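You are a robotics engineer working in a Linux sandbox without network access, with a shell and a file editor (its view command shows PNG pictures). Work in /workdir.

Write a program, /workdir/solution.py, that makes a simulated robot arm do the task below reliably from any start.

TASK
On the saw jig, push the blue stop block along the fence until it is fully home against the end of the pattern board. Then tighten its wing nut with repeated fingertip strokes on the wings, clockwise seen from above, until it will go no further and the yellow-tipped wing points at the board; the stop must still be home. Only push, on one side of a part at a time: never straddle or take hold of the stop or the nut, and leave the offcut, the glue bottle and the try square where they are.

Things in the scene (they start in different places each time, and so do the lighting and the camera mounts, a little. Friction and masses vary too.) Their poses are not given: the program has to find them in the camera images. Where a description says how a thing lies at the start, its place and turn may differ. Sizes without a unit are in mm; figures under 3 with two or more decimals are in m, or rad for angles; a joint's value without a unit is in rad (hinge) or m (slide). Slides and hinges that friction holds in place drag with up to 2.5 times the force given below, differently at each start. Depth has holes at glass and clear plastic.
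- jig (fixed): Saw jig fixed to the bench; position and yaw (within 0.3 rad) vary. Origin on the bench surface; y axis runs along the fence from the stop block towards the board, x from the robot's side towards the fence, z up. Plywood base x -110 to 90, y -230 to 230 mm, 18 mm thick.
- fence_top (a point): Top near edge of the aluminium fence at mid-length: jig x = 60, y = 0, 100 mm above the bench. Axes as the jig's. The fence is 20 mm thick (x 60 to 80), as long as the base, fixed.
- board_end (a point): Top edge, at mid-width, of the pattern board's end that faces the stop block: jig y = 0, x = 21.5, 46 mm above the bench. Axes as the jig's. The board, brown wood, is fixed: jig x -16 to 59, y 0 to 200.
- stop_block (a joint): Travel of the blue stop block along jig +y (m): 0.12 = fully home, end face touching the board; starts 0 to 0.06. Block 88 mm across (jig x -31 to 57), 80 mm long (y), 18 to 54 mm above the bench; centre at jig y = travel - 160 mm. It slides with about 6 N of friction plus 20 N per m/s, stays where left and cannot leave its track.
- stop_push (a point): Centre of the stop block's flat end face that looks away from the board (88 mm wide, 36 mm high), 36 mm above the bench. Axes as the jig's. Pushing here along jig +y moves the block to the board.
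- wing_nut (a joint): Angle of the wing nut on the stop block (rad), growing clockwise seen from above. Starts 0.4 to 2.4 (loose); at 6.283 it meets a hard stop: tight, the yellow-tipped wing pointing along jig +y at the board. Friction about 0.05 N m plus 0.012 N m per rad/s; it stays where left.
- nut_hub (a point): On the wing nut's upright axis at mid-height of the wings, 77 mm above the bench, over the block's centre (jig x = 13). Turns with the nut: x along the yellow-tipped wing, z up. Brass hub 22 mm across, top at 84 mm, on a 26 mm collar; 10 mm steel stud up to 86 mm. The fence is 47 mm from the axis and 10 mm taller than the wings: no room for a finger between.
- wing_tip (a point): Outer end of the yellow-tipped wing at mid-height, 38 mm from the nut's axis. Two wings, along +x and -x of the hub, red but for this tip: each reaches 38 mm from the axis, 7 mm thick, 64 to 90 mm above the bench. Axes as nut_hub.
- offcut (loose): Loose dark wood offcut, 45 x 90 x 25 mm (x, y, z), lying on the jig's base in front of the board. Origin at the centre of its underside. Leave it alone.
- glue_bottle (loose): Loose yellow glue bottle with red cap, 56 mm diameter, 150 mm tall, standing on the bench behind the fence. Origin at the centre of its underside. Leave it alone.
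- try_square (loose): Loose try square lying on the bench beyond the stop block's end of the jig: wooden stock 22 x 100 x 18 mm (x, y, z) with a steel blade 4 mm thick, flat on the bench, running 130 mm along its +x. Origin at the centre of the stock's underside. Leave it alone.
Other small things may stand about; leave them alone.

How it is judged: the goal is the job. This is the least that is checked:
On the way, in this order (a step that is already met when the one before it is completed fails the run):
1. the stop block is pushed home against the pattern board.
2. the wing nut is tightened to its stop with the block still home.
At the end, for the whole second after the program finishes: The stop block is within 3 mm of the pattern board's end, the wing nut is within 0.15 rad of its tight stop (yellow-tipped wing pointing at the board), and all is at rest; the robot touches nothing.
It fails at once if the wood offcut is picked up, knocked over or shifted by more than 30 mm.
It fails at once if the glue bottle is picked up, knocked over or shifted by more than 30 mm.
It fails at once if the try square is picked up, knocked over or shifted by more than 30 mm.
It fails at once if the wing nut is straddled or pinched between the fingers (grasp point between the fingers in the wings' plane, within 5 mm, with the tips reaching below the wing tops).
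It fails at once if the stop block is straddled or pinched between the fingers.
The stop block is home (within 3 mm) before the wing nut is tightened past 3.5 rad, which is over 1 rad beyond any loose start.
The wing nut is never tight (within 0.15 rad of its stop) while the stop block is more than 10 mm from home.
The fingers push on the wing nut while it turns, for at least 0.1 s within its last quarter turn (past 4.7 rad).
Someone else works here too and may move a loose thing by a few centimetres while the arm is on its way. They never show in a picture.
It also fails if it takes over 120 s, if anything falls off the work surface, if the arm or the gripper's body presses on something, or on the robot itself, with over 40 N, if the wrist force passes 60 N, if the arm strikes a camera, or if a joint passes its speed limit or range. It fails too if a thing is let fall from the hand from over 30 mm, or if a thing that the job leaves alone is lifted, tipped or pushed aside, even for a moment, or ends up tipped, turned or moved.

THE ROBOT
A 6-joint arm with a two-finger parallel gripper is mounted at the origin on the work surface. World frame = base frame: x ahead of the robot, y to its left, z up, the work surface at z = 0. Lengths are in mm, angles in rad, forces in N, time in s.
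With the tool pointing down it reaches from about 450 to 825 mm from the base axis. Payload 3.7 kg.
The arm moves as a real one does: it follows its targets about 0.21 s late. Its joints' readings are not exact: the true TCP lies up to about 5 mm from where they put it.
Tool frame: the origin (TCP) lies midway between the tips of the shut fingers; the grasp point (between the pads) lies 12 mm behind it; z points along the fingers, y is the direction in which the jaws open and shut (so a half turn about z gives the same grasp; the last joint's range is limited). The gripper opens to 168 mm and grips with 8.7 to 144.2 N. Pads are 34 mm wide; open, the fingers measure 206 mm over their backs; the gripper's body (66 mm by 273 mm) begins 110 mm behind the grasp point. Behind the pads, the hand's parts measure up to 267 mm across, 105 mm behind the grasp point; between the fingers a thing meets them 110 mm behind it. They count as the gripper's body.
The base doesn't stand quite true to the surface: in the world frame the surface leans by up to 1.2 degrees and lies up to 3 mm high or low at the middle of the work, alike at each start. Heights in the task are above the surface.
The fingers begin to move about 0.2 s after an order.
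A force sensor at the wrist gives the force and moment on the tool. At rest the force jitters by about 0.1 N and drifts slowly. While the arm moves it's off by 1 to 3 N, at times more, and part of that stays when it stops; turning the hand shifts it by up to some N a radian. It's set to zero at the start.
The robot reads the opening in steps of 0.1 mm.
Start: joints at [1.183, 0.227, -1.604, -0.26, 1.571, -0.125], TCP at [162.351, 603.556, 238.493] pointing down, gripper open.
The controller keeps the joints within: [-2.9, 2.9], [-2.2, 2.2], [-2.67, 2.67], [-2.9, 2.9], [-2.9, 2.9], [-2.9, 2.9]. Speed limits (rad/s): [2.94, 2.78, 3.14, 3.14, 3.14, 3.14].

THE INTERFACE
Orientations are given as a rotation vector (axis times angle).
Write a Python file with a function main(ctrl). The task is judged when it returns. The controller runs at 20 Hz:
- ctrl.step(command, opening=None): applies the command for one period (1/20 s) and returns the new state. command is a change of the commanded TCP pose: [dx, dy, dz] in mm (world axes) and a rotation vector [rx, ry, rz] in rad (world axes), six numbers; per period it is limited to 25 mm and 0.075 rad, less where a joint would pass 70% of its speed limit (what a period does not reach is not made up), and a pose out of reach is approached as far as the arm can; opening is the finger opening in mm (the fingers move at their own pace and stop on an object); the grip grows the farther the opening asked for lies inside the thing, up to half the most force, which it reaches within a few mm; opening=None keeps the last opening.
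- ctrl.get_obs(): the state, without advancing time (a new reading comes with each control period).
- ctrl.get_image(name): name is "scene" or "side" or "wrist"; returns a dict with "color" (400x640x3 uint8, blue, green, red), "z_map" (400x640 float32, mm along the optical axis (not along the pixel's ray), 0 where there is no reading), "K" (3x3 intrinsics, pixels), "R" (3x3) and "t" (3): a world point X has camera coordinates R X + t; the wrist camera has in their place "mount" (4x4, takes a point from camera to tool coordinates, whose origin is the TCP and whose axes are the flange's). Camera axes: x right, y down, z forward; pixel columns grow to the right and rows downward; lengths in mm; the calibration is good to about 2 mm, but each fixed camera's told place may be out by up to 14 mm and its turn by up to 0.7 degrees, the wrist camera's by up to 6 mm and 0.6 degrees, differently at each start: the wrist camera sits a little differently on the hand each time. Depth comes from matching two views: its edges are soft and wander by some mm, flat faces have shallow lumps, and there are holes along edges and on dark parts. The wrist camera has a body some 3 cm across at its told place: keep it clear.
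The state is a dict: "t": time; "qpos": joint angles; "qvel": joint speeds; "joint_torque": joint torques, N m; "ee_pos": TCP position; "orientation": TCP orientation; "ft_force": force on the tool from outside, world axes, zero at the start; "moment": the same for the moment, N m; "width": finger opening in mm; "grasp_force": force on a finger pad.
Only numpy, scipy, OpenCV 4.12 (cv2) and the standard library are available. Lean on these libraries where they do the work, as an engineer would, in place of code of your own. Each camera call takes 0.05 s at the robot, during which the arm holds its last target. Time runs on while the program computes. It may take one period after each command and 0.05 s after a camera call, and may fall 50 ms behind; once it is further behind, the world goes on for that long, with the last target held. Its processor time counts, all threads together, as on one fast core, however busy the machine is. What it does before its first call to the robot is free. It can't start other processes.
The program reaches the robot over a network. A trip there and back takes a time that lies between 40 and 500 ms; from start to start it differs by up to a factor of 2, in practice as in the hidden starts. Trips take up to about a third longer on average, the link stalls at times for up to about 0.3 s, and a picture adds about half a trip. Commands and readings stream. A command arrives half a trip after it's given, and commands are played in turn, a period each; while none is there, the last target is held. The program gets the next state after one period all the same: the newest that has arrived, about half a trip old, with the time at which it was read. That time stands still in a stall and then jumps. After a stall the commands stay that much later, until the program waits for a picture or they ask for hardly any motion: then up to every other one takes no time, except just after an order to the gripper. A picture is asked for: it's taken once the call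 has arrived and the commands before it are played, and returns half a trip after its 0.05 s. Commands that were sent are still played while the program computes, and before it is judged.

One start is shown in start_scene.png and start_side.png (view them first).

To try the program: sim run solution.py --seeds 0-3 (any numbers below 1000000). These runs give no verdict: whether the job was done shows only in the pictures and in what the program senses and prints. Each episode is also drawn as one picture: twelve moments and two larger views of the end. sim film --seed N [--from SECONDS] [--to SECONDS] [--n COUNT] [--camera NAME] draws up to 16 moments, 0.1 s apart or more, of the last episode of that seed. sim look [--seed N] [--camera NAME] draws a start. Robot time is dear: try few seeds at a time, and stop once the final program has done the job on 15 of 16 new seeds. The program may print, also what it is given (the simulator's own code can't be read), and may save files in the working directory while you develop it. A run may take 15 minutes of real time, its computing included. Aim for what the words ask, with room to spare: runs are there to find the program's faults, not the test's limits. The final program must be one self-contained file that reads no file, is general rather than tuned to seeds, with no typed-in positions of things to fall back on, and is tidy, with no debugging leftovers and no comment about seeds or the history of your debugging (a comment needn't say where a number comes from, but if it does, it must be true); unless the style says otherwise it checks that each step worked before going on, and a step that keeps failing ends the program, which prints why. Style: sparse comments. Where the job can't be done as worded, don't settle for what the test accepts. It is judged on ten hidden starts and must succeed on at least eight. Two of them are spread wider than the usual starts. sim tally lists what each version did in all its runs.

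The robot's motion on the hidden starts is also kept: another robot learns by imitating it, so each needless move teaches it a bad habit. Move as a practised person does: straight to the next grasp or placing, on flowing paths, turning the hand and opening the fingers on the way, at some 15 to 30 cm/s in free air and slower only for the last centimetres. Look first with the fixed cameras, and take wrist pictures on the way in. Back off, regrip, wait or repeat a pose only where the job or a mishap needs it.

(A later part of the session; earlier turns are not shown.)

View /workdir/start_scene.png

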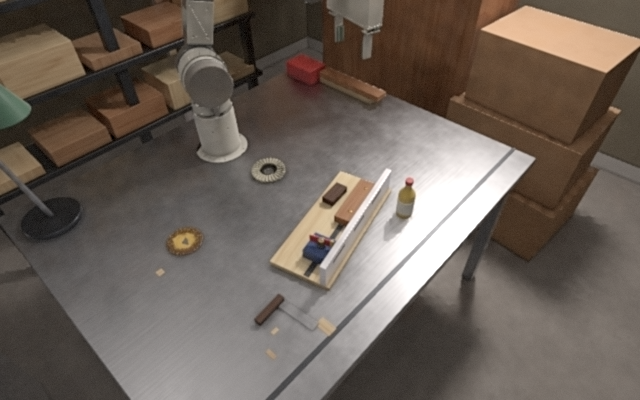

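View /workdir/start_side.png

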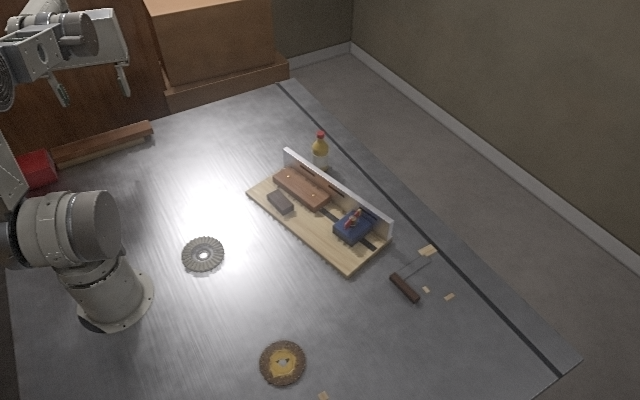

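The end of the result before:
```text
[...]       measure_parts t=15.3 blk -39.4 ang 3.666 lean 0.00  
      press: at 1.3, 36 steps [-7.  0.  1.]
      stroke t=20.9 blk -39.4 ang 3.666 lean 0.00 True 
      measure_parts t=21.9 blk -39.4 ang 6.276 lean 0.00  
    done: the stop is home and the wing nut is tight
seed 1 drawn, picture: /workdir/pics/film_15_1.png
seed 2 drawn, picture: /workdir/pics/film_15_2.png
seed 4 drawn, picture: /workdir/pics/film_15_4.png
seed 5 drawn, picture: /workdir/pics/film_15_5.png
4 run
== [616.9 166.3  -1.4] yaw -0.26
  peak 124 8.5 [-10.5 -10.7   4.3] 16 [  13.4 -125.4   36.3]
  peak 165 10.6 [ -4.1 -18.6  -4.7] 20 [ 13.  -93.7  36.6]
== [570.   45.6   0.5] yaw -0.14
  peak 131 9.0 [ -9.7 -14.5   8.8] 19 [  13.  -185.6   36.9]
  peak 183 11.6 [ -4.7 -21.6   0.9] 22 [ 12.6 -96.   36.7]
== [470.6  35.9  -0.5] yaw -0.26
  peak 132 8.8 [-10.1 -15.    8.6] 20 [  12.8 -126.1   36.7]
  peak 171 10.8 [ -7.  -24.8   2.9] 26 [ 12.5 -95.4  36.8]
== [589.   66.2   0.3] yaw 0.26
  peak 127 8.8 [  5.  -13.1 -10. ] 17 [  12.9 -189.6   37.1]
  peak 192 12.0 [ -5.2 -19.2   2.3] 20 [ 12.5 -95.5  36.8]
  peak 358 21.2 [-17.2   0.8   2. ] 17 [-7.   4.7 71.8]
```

```bash
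cd /workdir; cat > t2.py <<'E'
import pickle,glob
import solution as S, numpy as np
ff=S.find_fence;C=[]
def g(*a):r=ff(*a);C.append(r[2]);return r
S.find_fence=g
for f in sorted(glob.glob('d/r_*'))[1:]:
    L=pickle.load(open(f,'rb'));e=L['ev'][0];tr=np.r_[e[4][:2],e[3][2],e[5]];C.clear()
    print([(np.array(S.survey(L['imgs'][i][1]))-tr).round(2).tolist() for i in(0,1)],np.round(C,2))
E
python3 t2.py; sim film --seed 5 --from 6 --to 22 --n 16 --camera side; sed -n 1,50p solution.py; sed -n '/^class Arm/,$p' solution.py
```

```text
[[-10.32, 4.65, 0.01, -7.09], [0.29, -3.71, -0.01, 1.23]] [0.75 0.75]
[[3.09, 0.74, 0.02, -6.92], [-4.29, 4.17, 0.02, -13.48]] [0.71 0.69]
[[-9.96, -9.62, 0.02, -6.76], [3.99, -1.1, -0.0, -8.02]] [0.68 0.69]
[[-15.14, 5.88, 0.0, -10.84], [-15.5, 8.95, 0.0, -11.83]] [0.65 0.72]
[[10.49, 15.5, 0.02, -8.82], [-3.26, 8.23, 0.0, 1.84]] [0.76 0.7 ]
[[-15.26, 5.48, 0.0, -10.63], [-15.62, 8.55, 0.0, -11.61]] [0.65 0.72]
[[-13.03, 6.57, 0.0, -10.56], [-5.07, -3.2, 0.02, -13.85]] [0.72 0.72]
[[10.27, 15.1, 0.02, -8.34], [-3.48, 7.83, 0.0, 2.32]] [0.76 0.7 ]
[[-9.87, -8.32, 0.02, -6.8], [4.08, 0.19, 0.0, -8.07]] [0.68 0.69]
picture: /workdir/pics/part_0_5.png
"""Push the saw jig's stop block home, then stroke its wing nut tight with the shut fingers."""
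from dataclasses import dataclass

import cv2
import numpy as np
from scipy import ndimage
from scipy.optimize import least_squares
from scipy.spatial.transform import Rotation

cv2.setNumThreads(1)

DT = 0.05
TAU = 2 * np.pi

# Jig frame, mm.
BASE_TOP, BOARD_TOP, BLOCK_TOP, WING_TOP, FENCE_TOP = 18, 46, 54, 90, 100
FENCE_X, FENCE_LENGTH = 70, 460
BLOCK_HALF = 40
NUT_X, NUT_HOME_Y = 13, -40
WING_REACH, WING_HALF = 38, 3.5

# The shut fingers in the tool frame: half sizes of their section, upper end of the pads.
FINGER = np.array([17.0, 19.0])
PAD_FACE_X, PAD_END_Z = 16.5, -63.0

PUSH_Z, STROKE_Z, HOP_Z, LOOK_Z = 35, 69, 116, 160
ORBIT_GAP = 21          # from the nut's axis to the nearest point of the fingers
LANDING_GAP = 7
HANDOVER = np.radians(56)   # a wing left here puts the other where the fingers fit behind it

FREE, NEAR, PUSH, STROKE, CREEP = 260, 150, 90, 75, 10  # mm/s
ACCEL = 600
PRESS_FORCE, FORCE_LIMIT = 10, 42   # N
PRESS_RANGE, PRESS_TIME = 9, 6      # mm, s
SIDEWAYS_STIFFNESS, OUTWARD_STIFFNESS = 4.3, 7.5   # N/mm, of the arm at the fingertips
TRIES = 3


class Failure(Exception):
    pass


@dataclass
class Frame:
    rot: Rotation
    origin: np.ndarray

    def to_world(self, p):
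        return np.asarray(p, float) @ self.rot.as_matrix().T + self.origin

class Arm:
    """Streams TCP targets and watches the wrist force."""

    def __init__(self, ctrl):
        self.ctrl = ctrl
        self.obs = ctrl.get_obs()
        self.target = self.pose()
        self.force_zero = np.zeros(3)

    def pose(self):
        return Frame(Rotation.from_rotvec(self.obs["orientation"]), np.array(self.obs["ee_pos"]))

    def force(self):
        return self.obs["ft_force"] - self.force_zero

    def step(self, position, rot=None):
        rot = self.target.rot if rot is None else rot
        turn = (rot * self.target.rot.inv()).as_rotvec()
        self.obs = self.ctrl.step(np.r_[position - self.target.origin, turn])
        self.target = Frame(rot, position)

    def glide(self, legs, rot=None, turn_share=1.0, guarded=True):
        """Follow world legs, turning the hand to `rot` over the first `turn_share` of the time."""
        path = timed(self.target.origin, legs)
        first = self.target.rot
        turn = np.zeros(3) if rot is None else (rot * first.inv()).as_rotvec()
        for i, position in enumerate(path, 1):
            u = min(1, i / len(path) / turn_share)
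            self.step(position, Rotation.from_rotvec(turn * u * u * (3 - 2 * u)) * first)
            if guarded and np.linalg.norm(self.force()) > FORCE_LIMIT:
                raise Failure("the hand ran into something")

    def press(self, direction, stiffness):
        """Creep on along `direction` until the fingers stall against more than the part's drag.

        Readings come late, so the target never leads the fingers by more than the arm's spring
        takes up at PRESS_FORCE over the drag: that bounds the force whatever the delay."""
        start = self.target.origin
        # Pressed outwards the wrist gives upwards; going with it keeps the tips from wedging.
        outwards = direction[:2] @ start[:2] / np.linalg.norm(start[:2])
        course = direction + [0, 0, 0.65 * outwards]
        advance, slack, history, drags = 0.0, 0.0, [], []
        for _ in range(int(PRESS_TIME / DT)):
            now, reached = self.obs["t"], (self.obs["ee_pos"] - start) @ direction
            force = -self.force() @ direction
            history.append((now, reached))
            stalled = any(now - t > 0.08 and reached - r < 0.3 for t, r in history[-8:])
            if not stalled:
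                drags.append(force)
            drag = max(np.median(drags), 0)
            if stalled and reached > -PRESS_RANGE:
                if force > drag + PRESS_FORCE / 2:
                    return
                slack += 0.5 * DT
            if reached > PRESS_RANGE:
                break
            lead = (drag + PRESS_FORCE) / stiffness + slack
            advance = max(advance, min(advance + CREEP * DT, max(reached, -lead / 2) + lead))
            self.step(start + course * advance)
        raise Failure("felt no hard stop where it should be")

    def look(self):
        """World points and colours from the wrist camera, taken once the arm is still."""
        for _ in range(3):
            self.step(self.target.origin)
        for _ in range(TRIES):
            image = self.ctrl.get_image("wrist")
            self.obs = self.ctrl.get_obs()
            if np.abs(self.obs["qvel"]).max() < 0.05:
                break
        self.force_zero = np.array(self.obs["ft_force"])
        points, colours = tool_points(image)
        return self.pose().to_world(points), colours


def orbit():
    """TCP path about the nut's axis, clockwise on the robot's side, at ORBIT_GAP from it."""
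    arcs = [[[FINGER[0] + 7, -FINGER[1] - ORBIT_GAP]]]
    for sign, first in (((-1, -1), 1.5 * np.pi), ((-1, 1), np.pi)):
        angles = first - np.linspace(0, np.pi / 2, 20)
        arcs.append(FINGER * sign + ORBIT_GAP * np.c_[np.cos(angles), np.sin(angles)])
    corners = np.concatenate(arcs + [[[0, FINGER[1] + ORBIT_GAP]]])
    along = np.r_[0, np.cumsum(np.linalg.norm(np.diff(corners, axis=0), axis=1))]
    s = np.arange(0, along[-1], 0.5)
    return np.stack([np.interp(s, along, axis) for axis in corners.T], 1)


def wing_headings(path, gap):
    """At each point of the path, the heading of a wing that is `gap` ahead of the fingers."""
    t = np.linspace(-1, 1, 41)
    outline = np.r_[t + 1j, t - 1j, 1 + 1j * t, -1 + 1j * t]
    rim = (path @ [1, 1j])[:, None] + outline.real * FINGER[0] + 1j * outline.imag * FINGER[1]
    heading = np.angle(rim) % TAU - np.arcsin((WING_HALF + gap) / abs(rim))
    return np.where(abs(rim) < WING_REACH + gap, heading, np.inf).min(1)


ORBIT = orbit()
PUSHED_TO = wing_headings(ORBIT, 0)
CLEAR_OF = wing_headings(ORBIT, LANDING_GAP)


# ---------------------------------------------------------------- the job

class Job:
    def __init__(self, ctrl):
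        ctrl.step(np.zeros(6), opening=0)
        self.jig, self.block_y = survey_all(ctrl)
        self.arm = Arm(ctrl)
        self.angle = 0.0
        # Close to the base the elbow runs out of travel, unless the hand leans outwards.
        nearest = np.linalg.norm(self.jig.to_world([NUT_X - 38, NUT_HOME_Y - 20, 0]))
        self.lean = np.clip((420 - nearest) / 300, 0, 0.25)

    def hand_rot(self):
        return self.jig.rot * Rotation.from_euler("xy", [np.pi, self.lean])

    def fingers(self):
        return self.jig.to_local(self.arm.obs["ee_pos"])

    def glide(self, legs, **options):
        self.arm.glide([(self.jig.to_world(p), *rest) for p, *rest in legs], **options)

    def approach(self):
        """Swing round the base to above the block's rear, then measure the jig from there."""
        start = self.arm.target.origin
        goal = self.jig.to_world([-5 - 200 * self.lean, max(self.block_y - 60, -198), LOOK_Z])
        a, b = start[:2] @ [1, 1j], goal[:2] @ [1, 1j]
        u = np.linspace(0, 1, 25)[1:]
        arc = a * (b / a) ** u
        height = start[2] + (goal[2] - start[2]) * u ** 3
        self.arm.glide([(p, FREE, 50) for p in np.c_[arc.real, arc.imag, height]], self.hand_rot())
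        retry(self.measure_jig)

    def measure_jig(self):
        world, colours = self.arm.look()
        jig = align_jig(world, self.jig)
        points = jig.to_local(world)
        block_y, self.angle = find_nut(points, colours)
        board_y = find_board_end(points, block_y)
        self.jig, self.block_y = jig.moved((0, board_y, 0)), block_y - board_y

    def measure_parts(self):
        world, colours = self.arm.look()
        jig = align_jig(world, self.jig)
        block_y, angle = find_nut(jig.to_local(world), colours)
        angle = self.angle + (angle - self.angle + 0.3) % TAU - 0.3
        if angle > TAU + 0.2 or block_y > NUT_HOME_Y + 6:
            raise Failure("the picture shows a part beyond its stop")
        self.jig, self.block_y, self.angle = jig, block_y, angle

    def block_is_home(self):
        return self.block_y > NUT_HOME_Y - 2.5

    def push_block(self):
        """Come down behind the block and push it until the board stops it."""
        behind = self.block_y - BLOCK_HALF - FINGER[1] - 13
        home = NUT_HOME_Y - BLOCK_HALF - FINGER[1]
        x = NUT_X - 30 * self.lean
        self.glide([((x, behind, HOP_Z), FREE, 20), ((x, behind, PUSH_Z), NEAR, 10),
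                    ((x, home + 3.5, PUSH_Z), PUSH, 0)], rot=self.hand_rot(), turn_share=0.3)
        self.arm.press(self.jig.rot.apply([0, 1, 0]), SIDEWAYS_STIFFNESS)
        # The touch places the jig along the fence better than the camera did.
        self.jig = self.jig.moved((0, self.fingers()[1] - home, 0))
        self.block_y = NUT_HOME_Y

    def stroke(self):
        """Drive the wing on the robot's side round; True if it was pressed against the stop."""
        last = self.angle > np.pi + 0.25
        heading = (2.5 * np.pi if last else 1.5 * np.pi) - self.angle
        path = np.c_[ORBIT + [NUT_X - 15 * self.lean, self.block_y], np.full(len(ORBIT), STROKE_Z)]
        entry = landing = max(np.argmax(CLEAR_OF < heading) - 1, 0)
        end = np.argmax(PUSHED_TO < (np.pi / 2 if last else HANDOVER))

        x, y, z = self.fingers()
        if z < BLOCK_TOP:
            # From behind the block the fingers rise and come in sideways.
            entry = min(landing, np.argmax(ORBIT[:, 1] > -FINGER[1] - 0.7 * ORBIT_GAP))
            legs = [((x, y - 5, z), NEAR, 4), ((path[entry, 0], y - 8, STROKE_Z), NEAR, 8)]
        else:
            legs = [((*path[entry, :2], HOP_Z), FREE, 14)]
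        legs.append((path[entry], NEAR, 5))
        for i in range(end, min(entry + 12, end - 1), -8)[::-1]:
            legs.append((path[i], NEAR if i < landing else STROKE, 3))
        self.glide(legs)
        if last:
            self.arm.press(self.jig.rot.apply([1, 0, 0]), OUTWARD_STIFFNESS)
        self.lift_from(path[end] - [9, 0, 0])
        return last

    def lift_from(self, point):
        self.glide([(point, NEAR, 5), ((*point[:2], max(point[2], HOP_Z)), FREE, 0)], guarded=False)

    def back_off(self):
        push = self.jig.rot.inv().apply(self.arm.force())
        self.lift_from(self.fingers() + 5 * push / max(np.linalg.norm(push), 5))

    def run(self):
        self.approach()
        for _ in range(2 + TRIES):
            pressed = False
            try:
                if not self.block_is_home():
                    self.push_block()
                pressed = self.stroke()
            except Failure as failure:
                print("backing off:", failure)
                self.back_off()
            retry(self.measure_parts)
            if pressed and self.block_is_home() and abs(self.angle - TAU) < 0.1:
                print("done: the stop is home and the wing nut is tight")
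                return
        raise Failure(f"the stop is {NUT_HOME_Y - self.block_y:.1f} mm from home and the nut "
                      f"{TAU - self.angle:.2f} rad from tight after repeated tries")


def retry(action):
    for _ in range(TRIES - 1):
        try:
            return action()
        except Failure as failure:
            print("trying again:", failure)
    return action()


def main(ctrl):
    try:
        Job(ctrl).run()
    except Failure as failure:
        print("stopped:", failure)
```

View /workdir/pics/part_0_5.png

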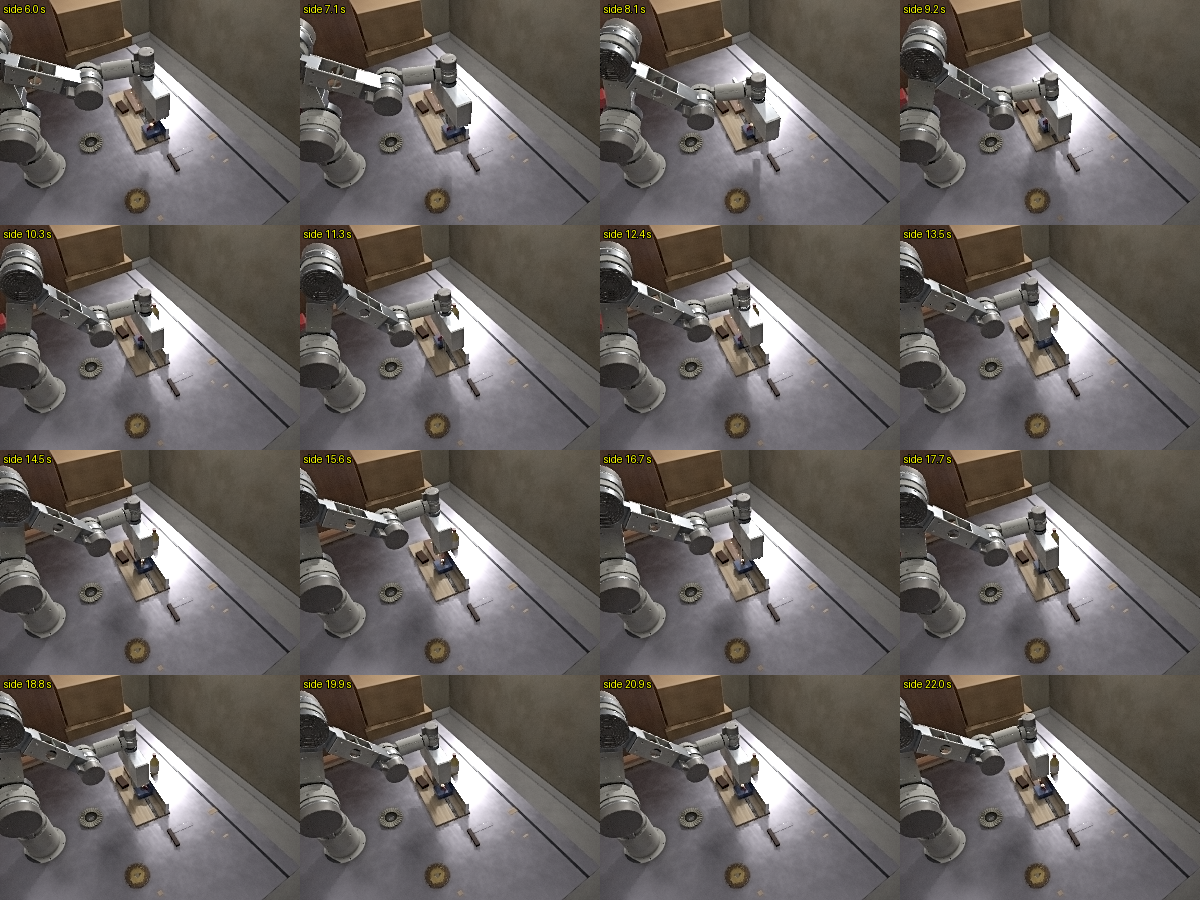

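```bash
cd /workdir; python3 - <<'E'
s=open('solution.py').read()
s=s.replace('''        Readings come late, so the target never leads the fingers by more than the arm's spring
        takes up at PRESS_FORCE over the drag: that bounds the force whatever the delay."""''','''        Readings come late, so the target leads the fingers only by about what the arm's spring
        takes up at PRESS_FORCE over the drag, which keeps the force low whatever the delay."""''')
s=s.replace('''                print("done: the stop is home and the wing nut is tight")
''','''                print(f"done: stop home (seen {self.block_y - NUT_HOME_Y:+.1f} mm from it), "
                      f"nut tight (seen {self.angle - TAU:+.2f} rad from it)")
''')
open('solution.py','w').write(s)
E
sim run solution.py --seeds 100-107
```

```text
seed 100: ran (20.43 s, 0.17 s of it while the program computed)
  peaks (forces smoothed over 0.04 s; joint_speed as a share of its limit): {'wrist_N': 25.85, 'joint_speed': 0.21}
  printed:
    done: stop home (seen -0.9 mm from it), nut tight (seen -0.02 rad from it)
seed 101: ran (24.37 s, 0.25 s of it while the program computed)
  peaks (forces smoothed over 0.04 s; joint_speed as a share of its limit): {'wrist_N': 21.61, 'joint_speed': 0.16}
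  printed:
    done: stop home (seen +0.5 mm from it), nut tight (seen -0.01 rad from it)
seed 102: ran (22.5 s, 0.11 s of it while the program computed)
  peaks (forces smoothed over 0.04 s; joint_speed as a share of its limit): {'wrist_N': 20.85, 'joint_speed': 0.17}
  printed:
    done: stop home (seen -0.1 mm from it), nut tight (seen -0.01 rad from it)
seed 103: ran (22.89 s, 0.19 s of it while the program computed)
  peaks (forces smoothed over 0.04 s; joint_speed as a share of its limit): {'wrist_N': 27.28, 'joint_speed': 0.18}
  printed:
    done: stop home (seen +2.4 mm from it), nut tight (seen -0.02 rad from it)
seed 104: ran (20.88 s, 0.17 s of it while the program computed)
  peaks (forces smoothed over 0.04 s; joint_speed as a share of its limit): {'wrist_N': 24.33, 'joint_speed': 0.18}
  printed:
    done: stop home (seen -0.4 mm from it), nut tight (seen -0.00 rad from it)
seed 105: ran (23.23 s, 0.17 s of it while the program computed)
  peaks (forces smoothed over 0.04 s; joint_speed as a share of its limit): {'wrist_N': 19.53, 'joint_speed': 0.17}
  printed:
    done: stop home (seen +0.3 mm from it), nut tight (seen -0.00 rad from it)
seed 106: ran (22.18 s, 0.18 s of it while the program computed)
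  peaks (forces smoothed over 0.04 s; joint_speed as a share of its limit): {'wrist_N': 21.0, 'joint_speed': 0.19}
  printed:
    done: stop home (seen +2.3 mm from it), nut tight (seen -0.01 rad from it)
seed 107: ran (22.57 s, 0.12 s of it while the program computed)
  peaks (forces smoothed over 0.04 s; joint_speed as a share of its limit): {'wrist_N': 23.08, 'joint_speed': 0.2}
  printed:
    done: stop home (seen +1.2 mm from it), nut tight (seen -0.01 rad from it)
seed 100 drawn, picture: /workdir/pics/film_23_100.png
seed 101 drawn, picture: /workdir/pics/film_23_101.png
seed 102 drawn, picture: /workdir/pics/film_23_102.png
seed 103 drawn, picture: /workdir/pics/film_23_103.png
seed 104 drawn, picture: /workdir/pics/film_23_104.png
seed 105 drawn, picture: /workdir/pics/film_23_105.png
seed 106 drawn, picture: /workdir/pics/film_23_106.png
seed 107 drawn, picture: /workdir/pics/film_23_107.png
8 run
```

```bash
cd /workdir; sim run solution.py --seeds 108-115 | grep -v drawn; cat > m.py <<'E'
import cv2,glob,numpy as np
I=[cv2.imread(glob.glob('pics/film_*_%d.png'%s)[0]) for s in range(100,116)]
cv2.imwrite('a.png',np.vstack([np.hstack([i[740:1020,80:540] for i in I[r*4:r*4+4]]) for r in range(4)]))
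cv2.imwrite('b.png',np.vstack([np.hstack([cv2.resize(np.hstack([i[60:200,60:260],i[510:650,960:1160]]),None,fx=1.2,fy=1.2) for i in I[r*4:r*4+4]]) for r in range(4)]))
E
python3 m.py; sim tally
```

View /workdir/a.png

View /workdir/b.png

```text
seed 108: ran (23.18 s, 0.12 s of it while the program computed)
  peaks (forces smoothed over 0.04 s; joint_speed as a share of its limit): {'wrist_N': 23.39, 'joint_speed': 0.22}
  printed:
    done: stop home (seen +0.3 mm from it), nut tight (seen -0.01 rad from it)
seed 109: ran (23.28 s, 0.19 s of it while the program computed)
  peaks (forces smoothed over 0.04 s; joint_speed as a share of its limit): {'wrist_N': 17.44, 'joint_speed': 0.18}
  printed:
    done: stop home (seen -0.1 mm from it), nut tight (seen -0.01 rad from it)
seed 110: ran (20.45 s, 0.17 s of it while the program computed)
  peaks (forces smoothed over 0.04 s; joint_speed as a share of its limit): {'wrist_N': 17.97, 'joint_speed': 0.14}
  printed:
    done: stop home (seen +0.1 mm from it), nut tight (seen +0.00 rad from it)
seed 111: ran (23.12 s, 0.12 s of it while the program computed)
  peaks (forces smoothed over 0.04 s; joint_speed as a share of its limit): {'wrist_N': 19.43, 'joint_speed': 0.16}
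  printed:
    done: stop home (seen +1.5 mm from it), nut tight (seen -0.01 rad from it)
seed 112: ran (21.32 s, 0.2 s of it while the program computed)
  peaks (forces smoothed over 0.04 s; joint_speed as a share of its limit): {'wrist_N': 21.93, 'joint_speed': 0.18}
  printed:
    done: stop home (seen +0.7 mm from it), nut tight (seen -0.01 rad from it)
seed 113: ran (23.47 s, 0.28 s of it while the program computed)
  peaks (forces smoothed over 0.04 s; joint_speed as a share of its limit): {'wrist_N': 19.55, 'joint_speed': 0.16}
  printed:
    done: stop home (seen -0.1 mm from it), nut tight (seen -0.02 rad from it)
seed 114: ran (21.62 s, 0.17 s of it while the program computed)
  peaks (forces smoothed over 0.04 s; joint_speed as a share of its limit): {'wrist_N': 20.09, 'joint_speed': 0.18}
  printed:
    done: stop home (seen +1.1 mm from it), nut tight (seen -0.01 rad from it)
seed 115: ran (23.52 s, 0.16 s of it while the program computed)
  peaks (forces smoothed over 0.04 s; joint_speed as a share of its limit): {'wrist_N': 21.36, 'joint_speed': 0.18}
  printed:
    done: stop home (seen +1.3 mm from it), nut tight (seen -0.00 rad from it)
8 run
version 1, probe0.py: 3 runs, on seeds 0-2; peak wrist force 0 N, highest fall 0 mm, largest shift of a thing to be left alone 0 mm
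version 2, probe1.py: 2 runs, on seeds 0,2; peak wrist force 1 N, highest fall 0 mm, largest shift of a thing to be left alone 0 mm
version 3, dbg.py: 1 runs, on seeds 1; peak wrist force 17 N, highest fall 0 mm, largest shift of a thing to be left alone 0 mm
version 4, dbg.py: 1 runs, on seeds 0; peak wrist force 38 N, highest fall 0 mm, largest shift of a thing to be left alone 0 mm
version 5, dbg.py: 4 runs, on seeds 1-4; peak wrist force 66 N, highest fall 0 mm, largest shift of a thing to be left alone 0 mm
version 6, dbg.py: 4 runs, on seeds 1-2,4-5; peak wrist force 25 N, highest fall 0 mm, largest shift of a thing to be left alone 0 mm
version 7, solution.py as it stands: 16 runs, on seeds 100-115; peak wrist force 27 N, highest fall 0 mm, largest shift of a thing to be left alone 0 mm
```

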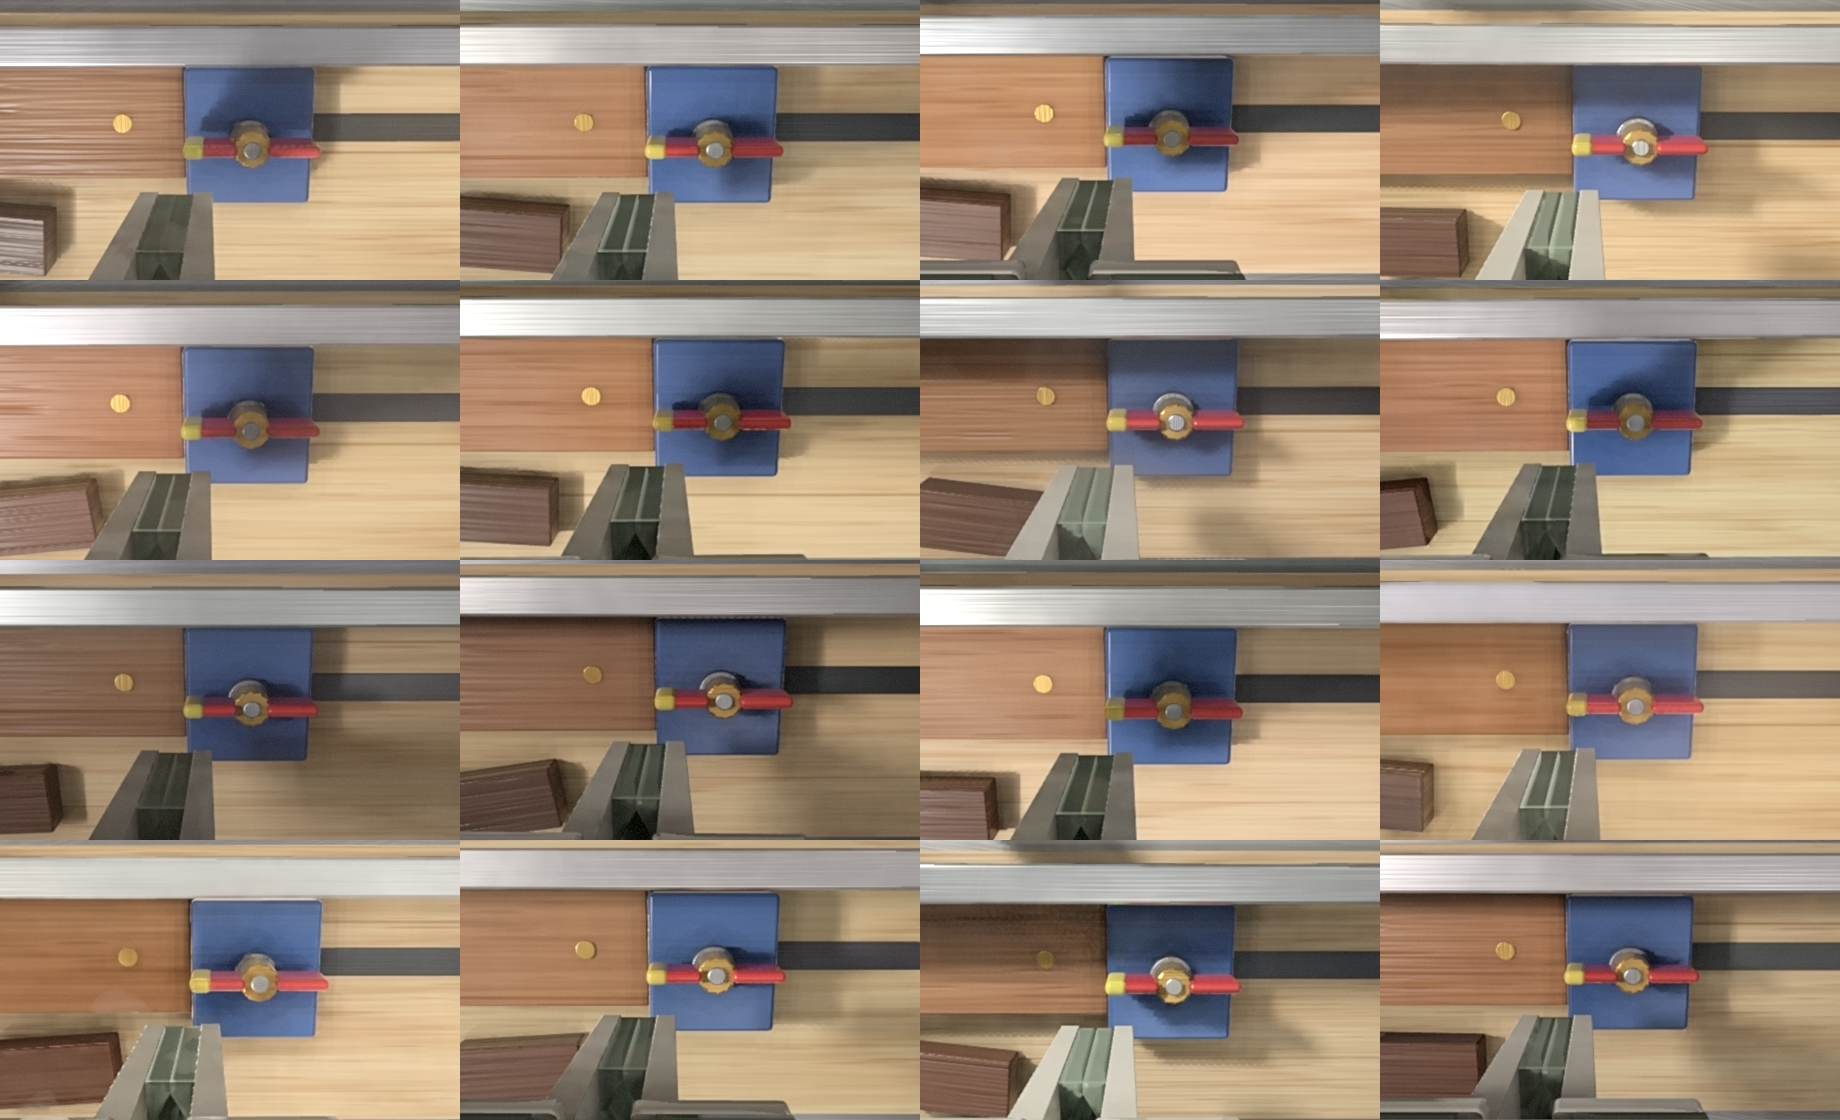

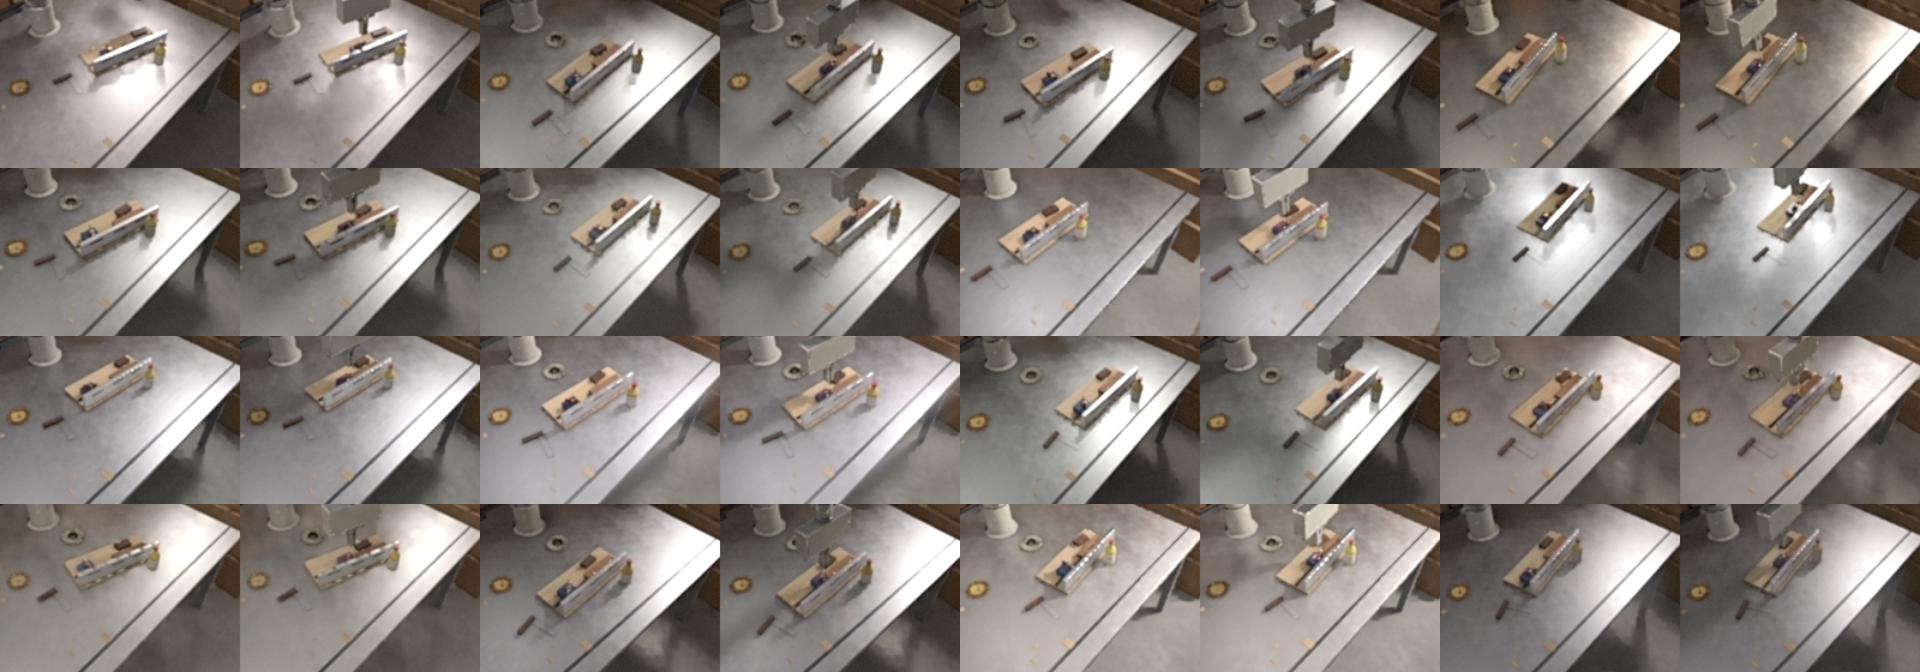

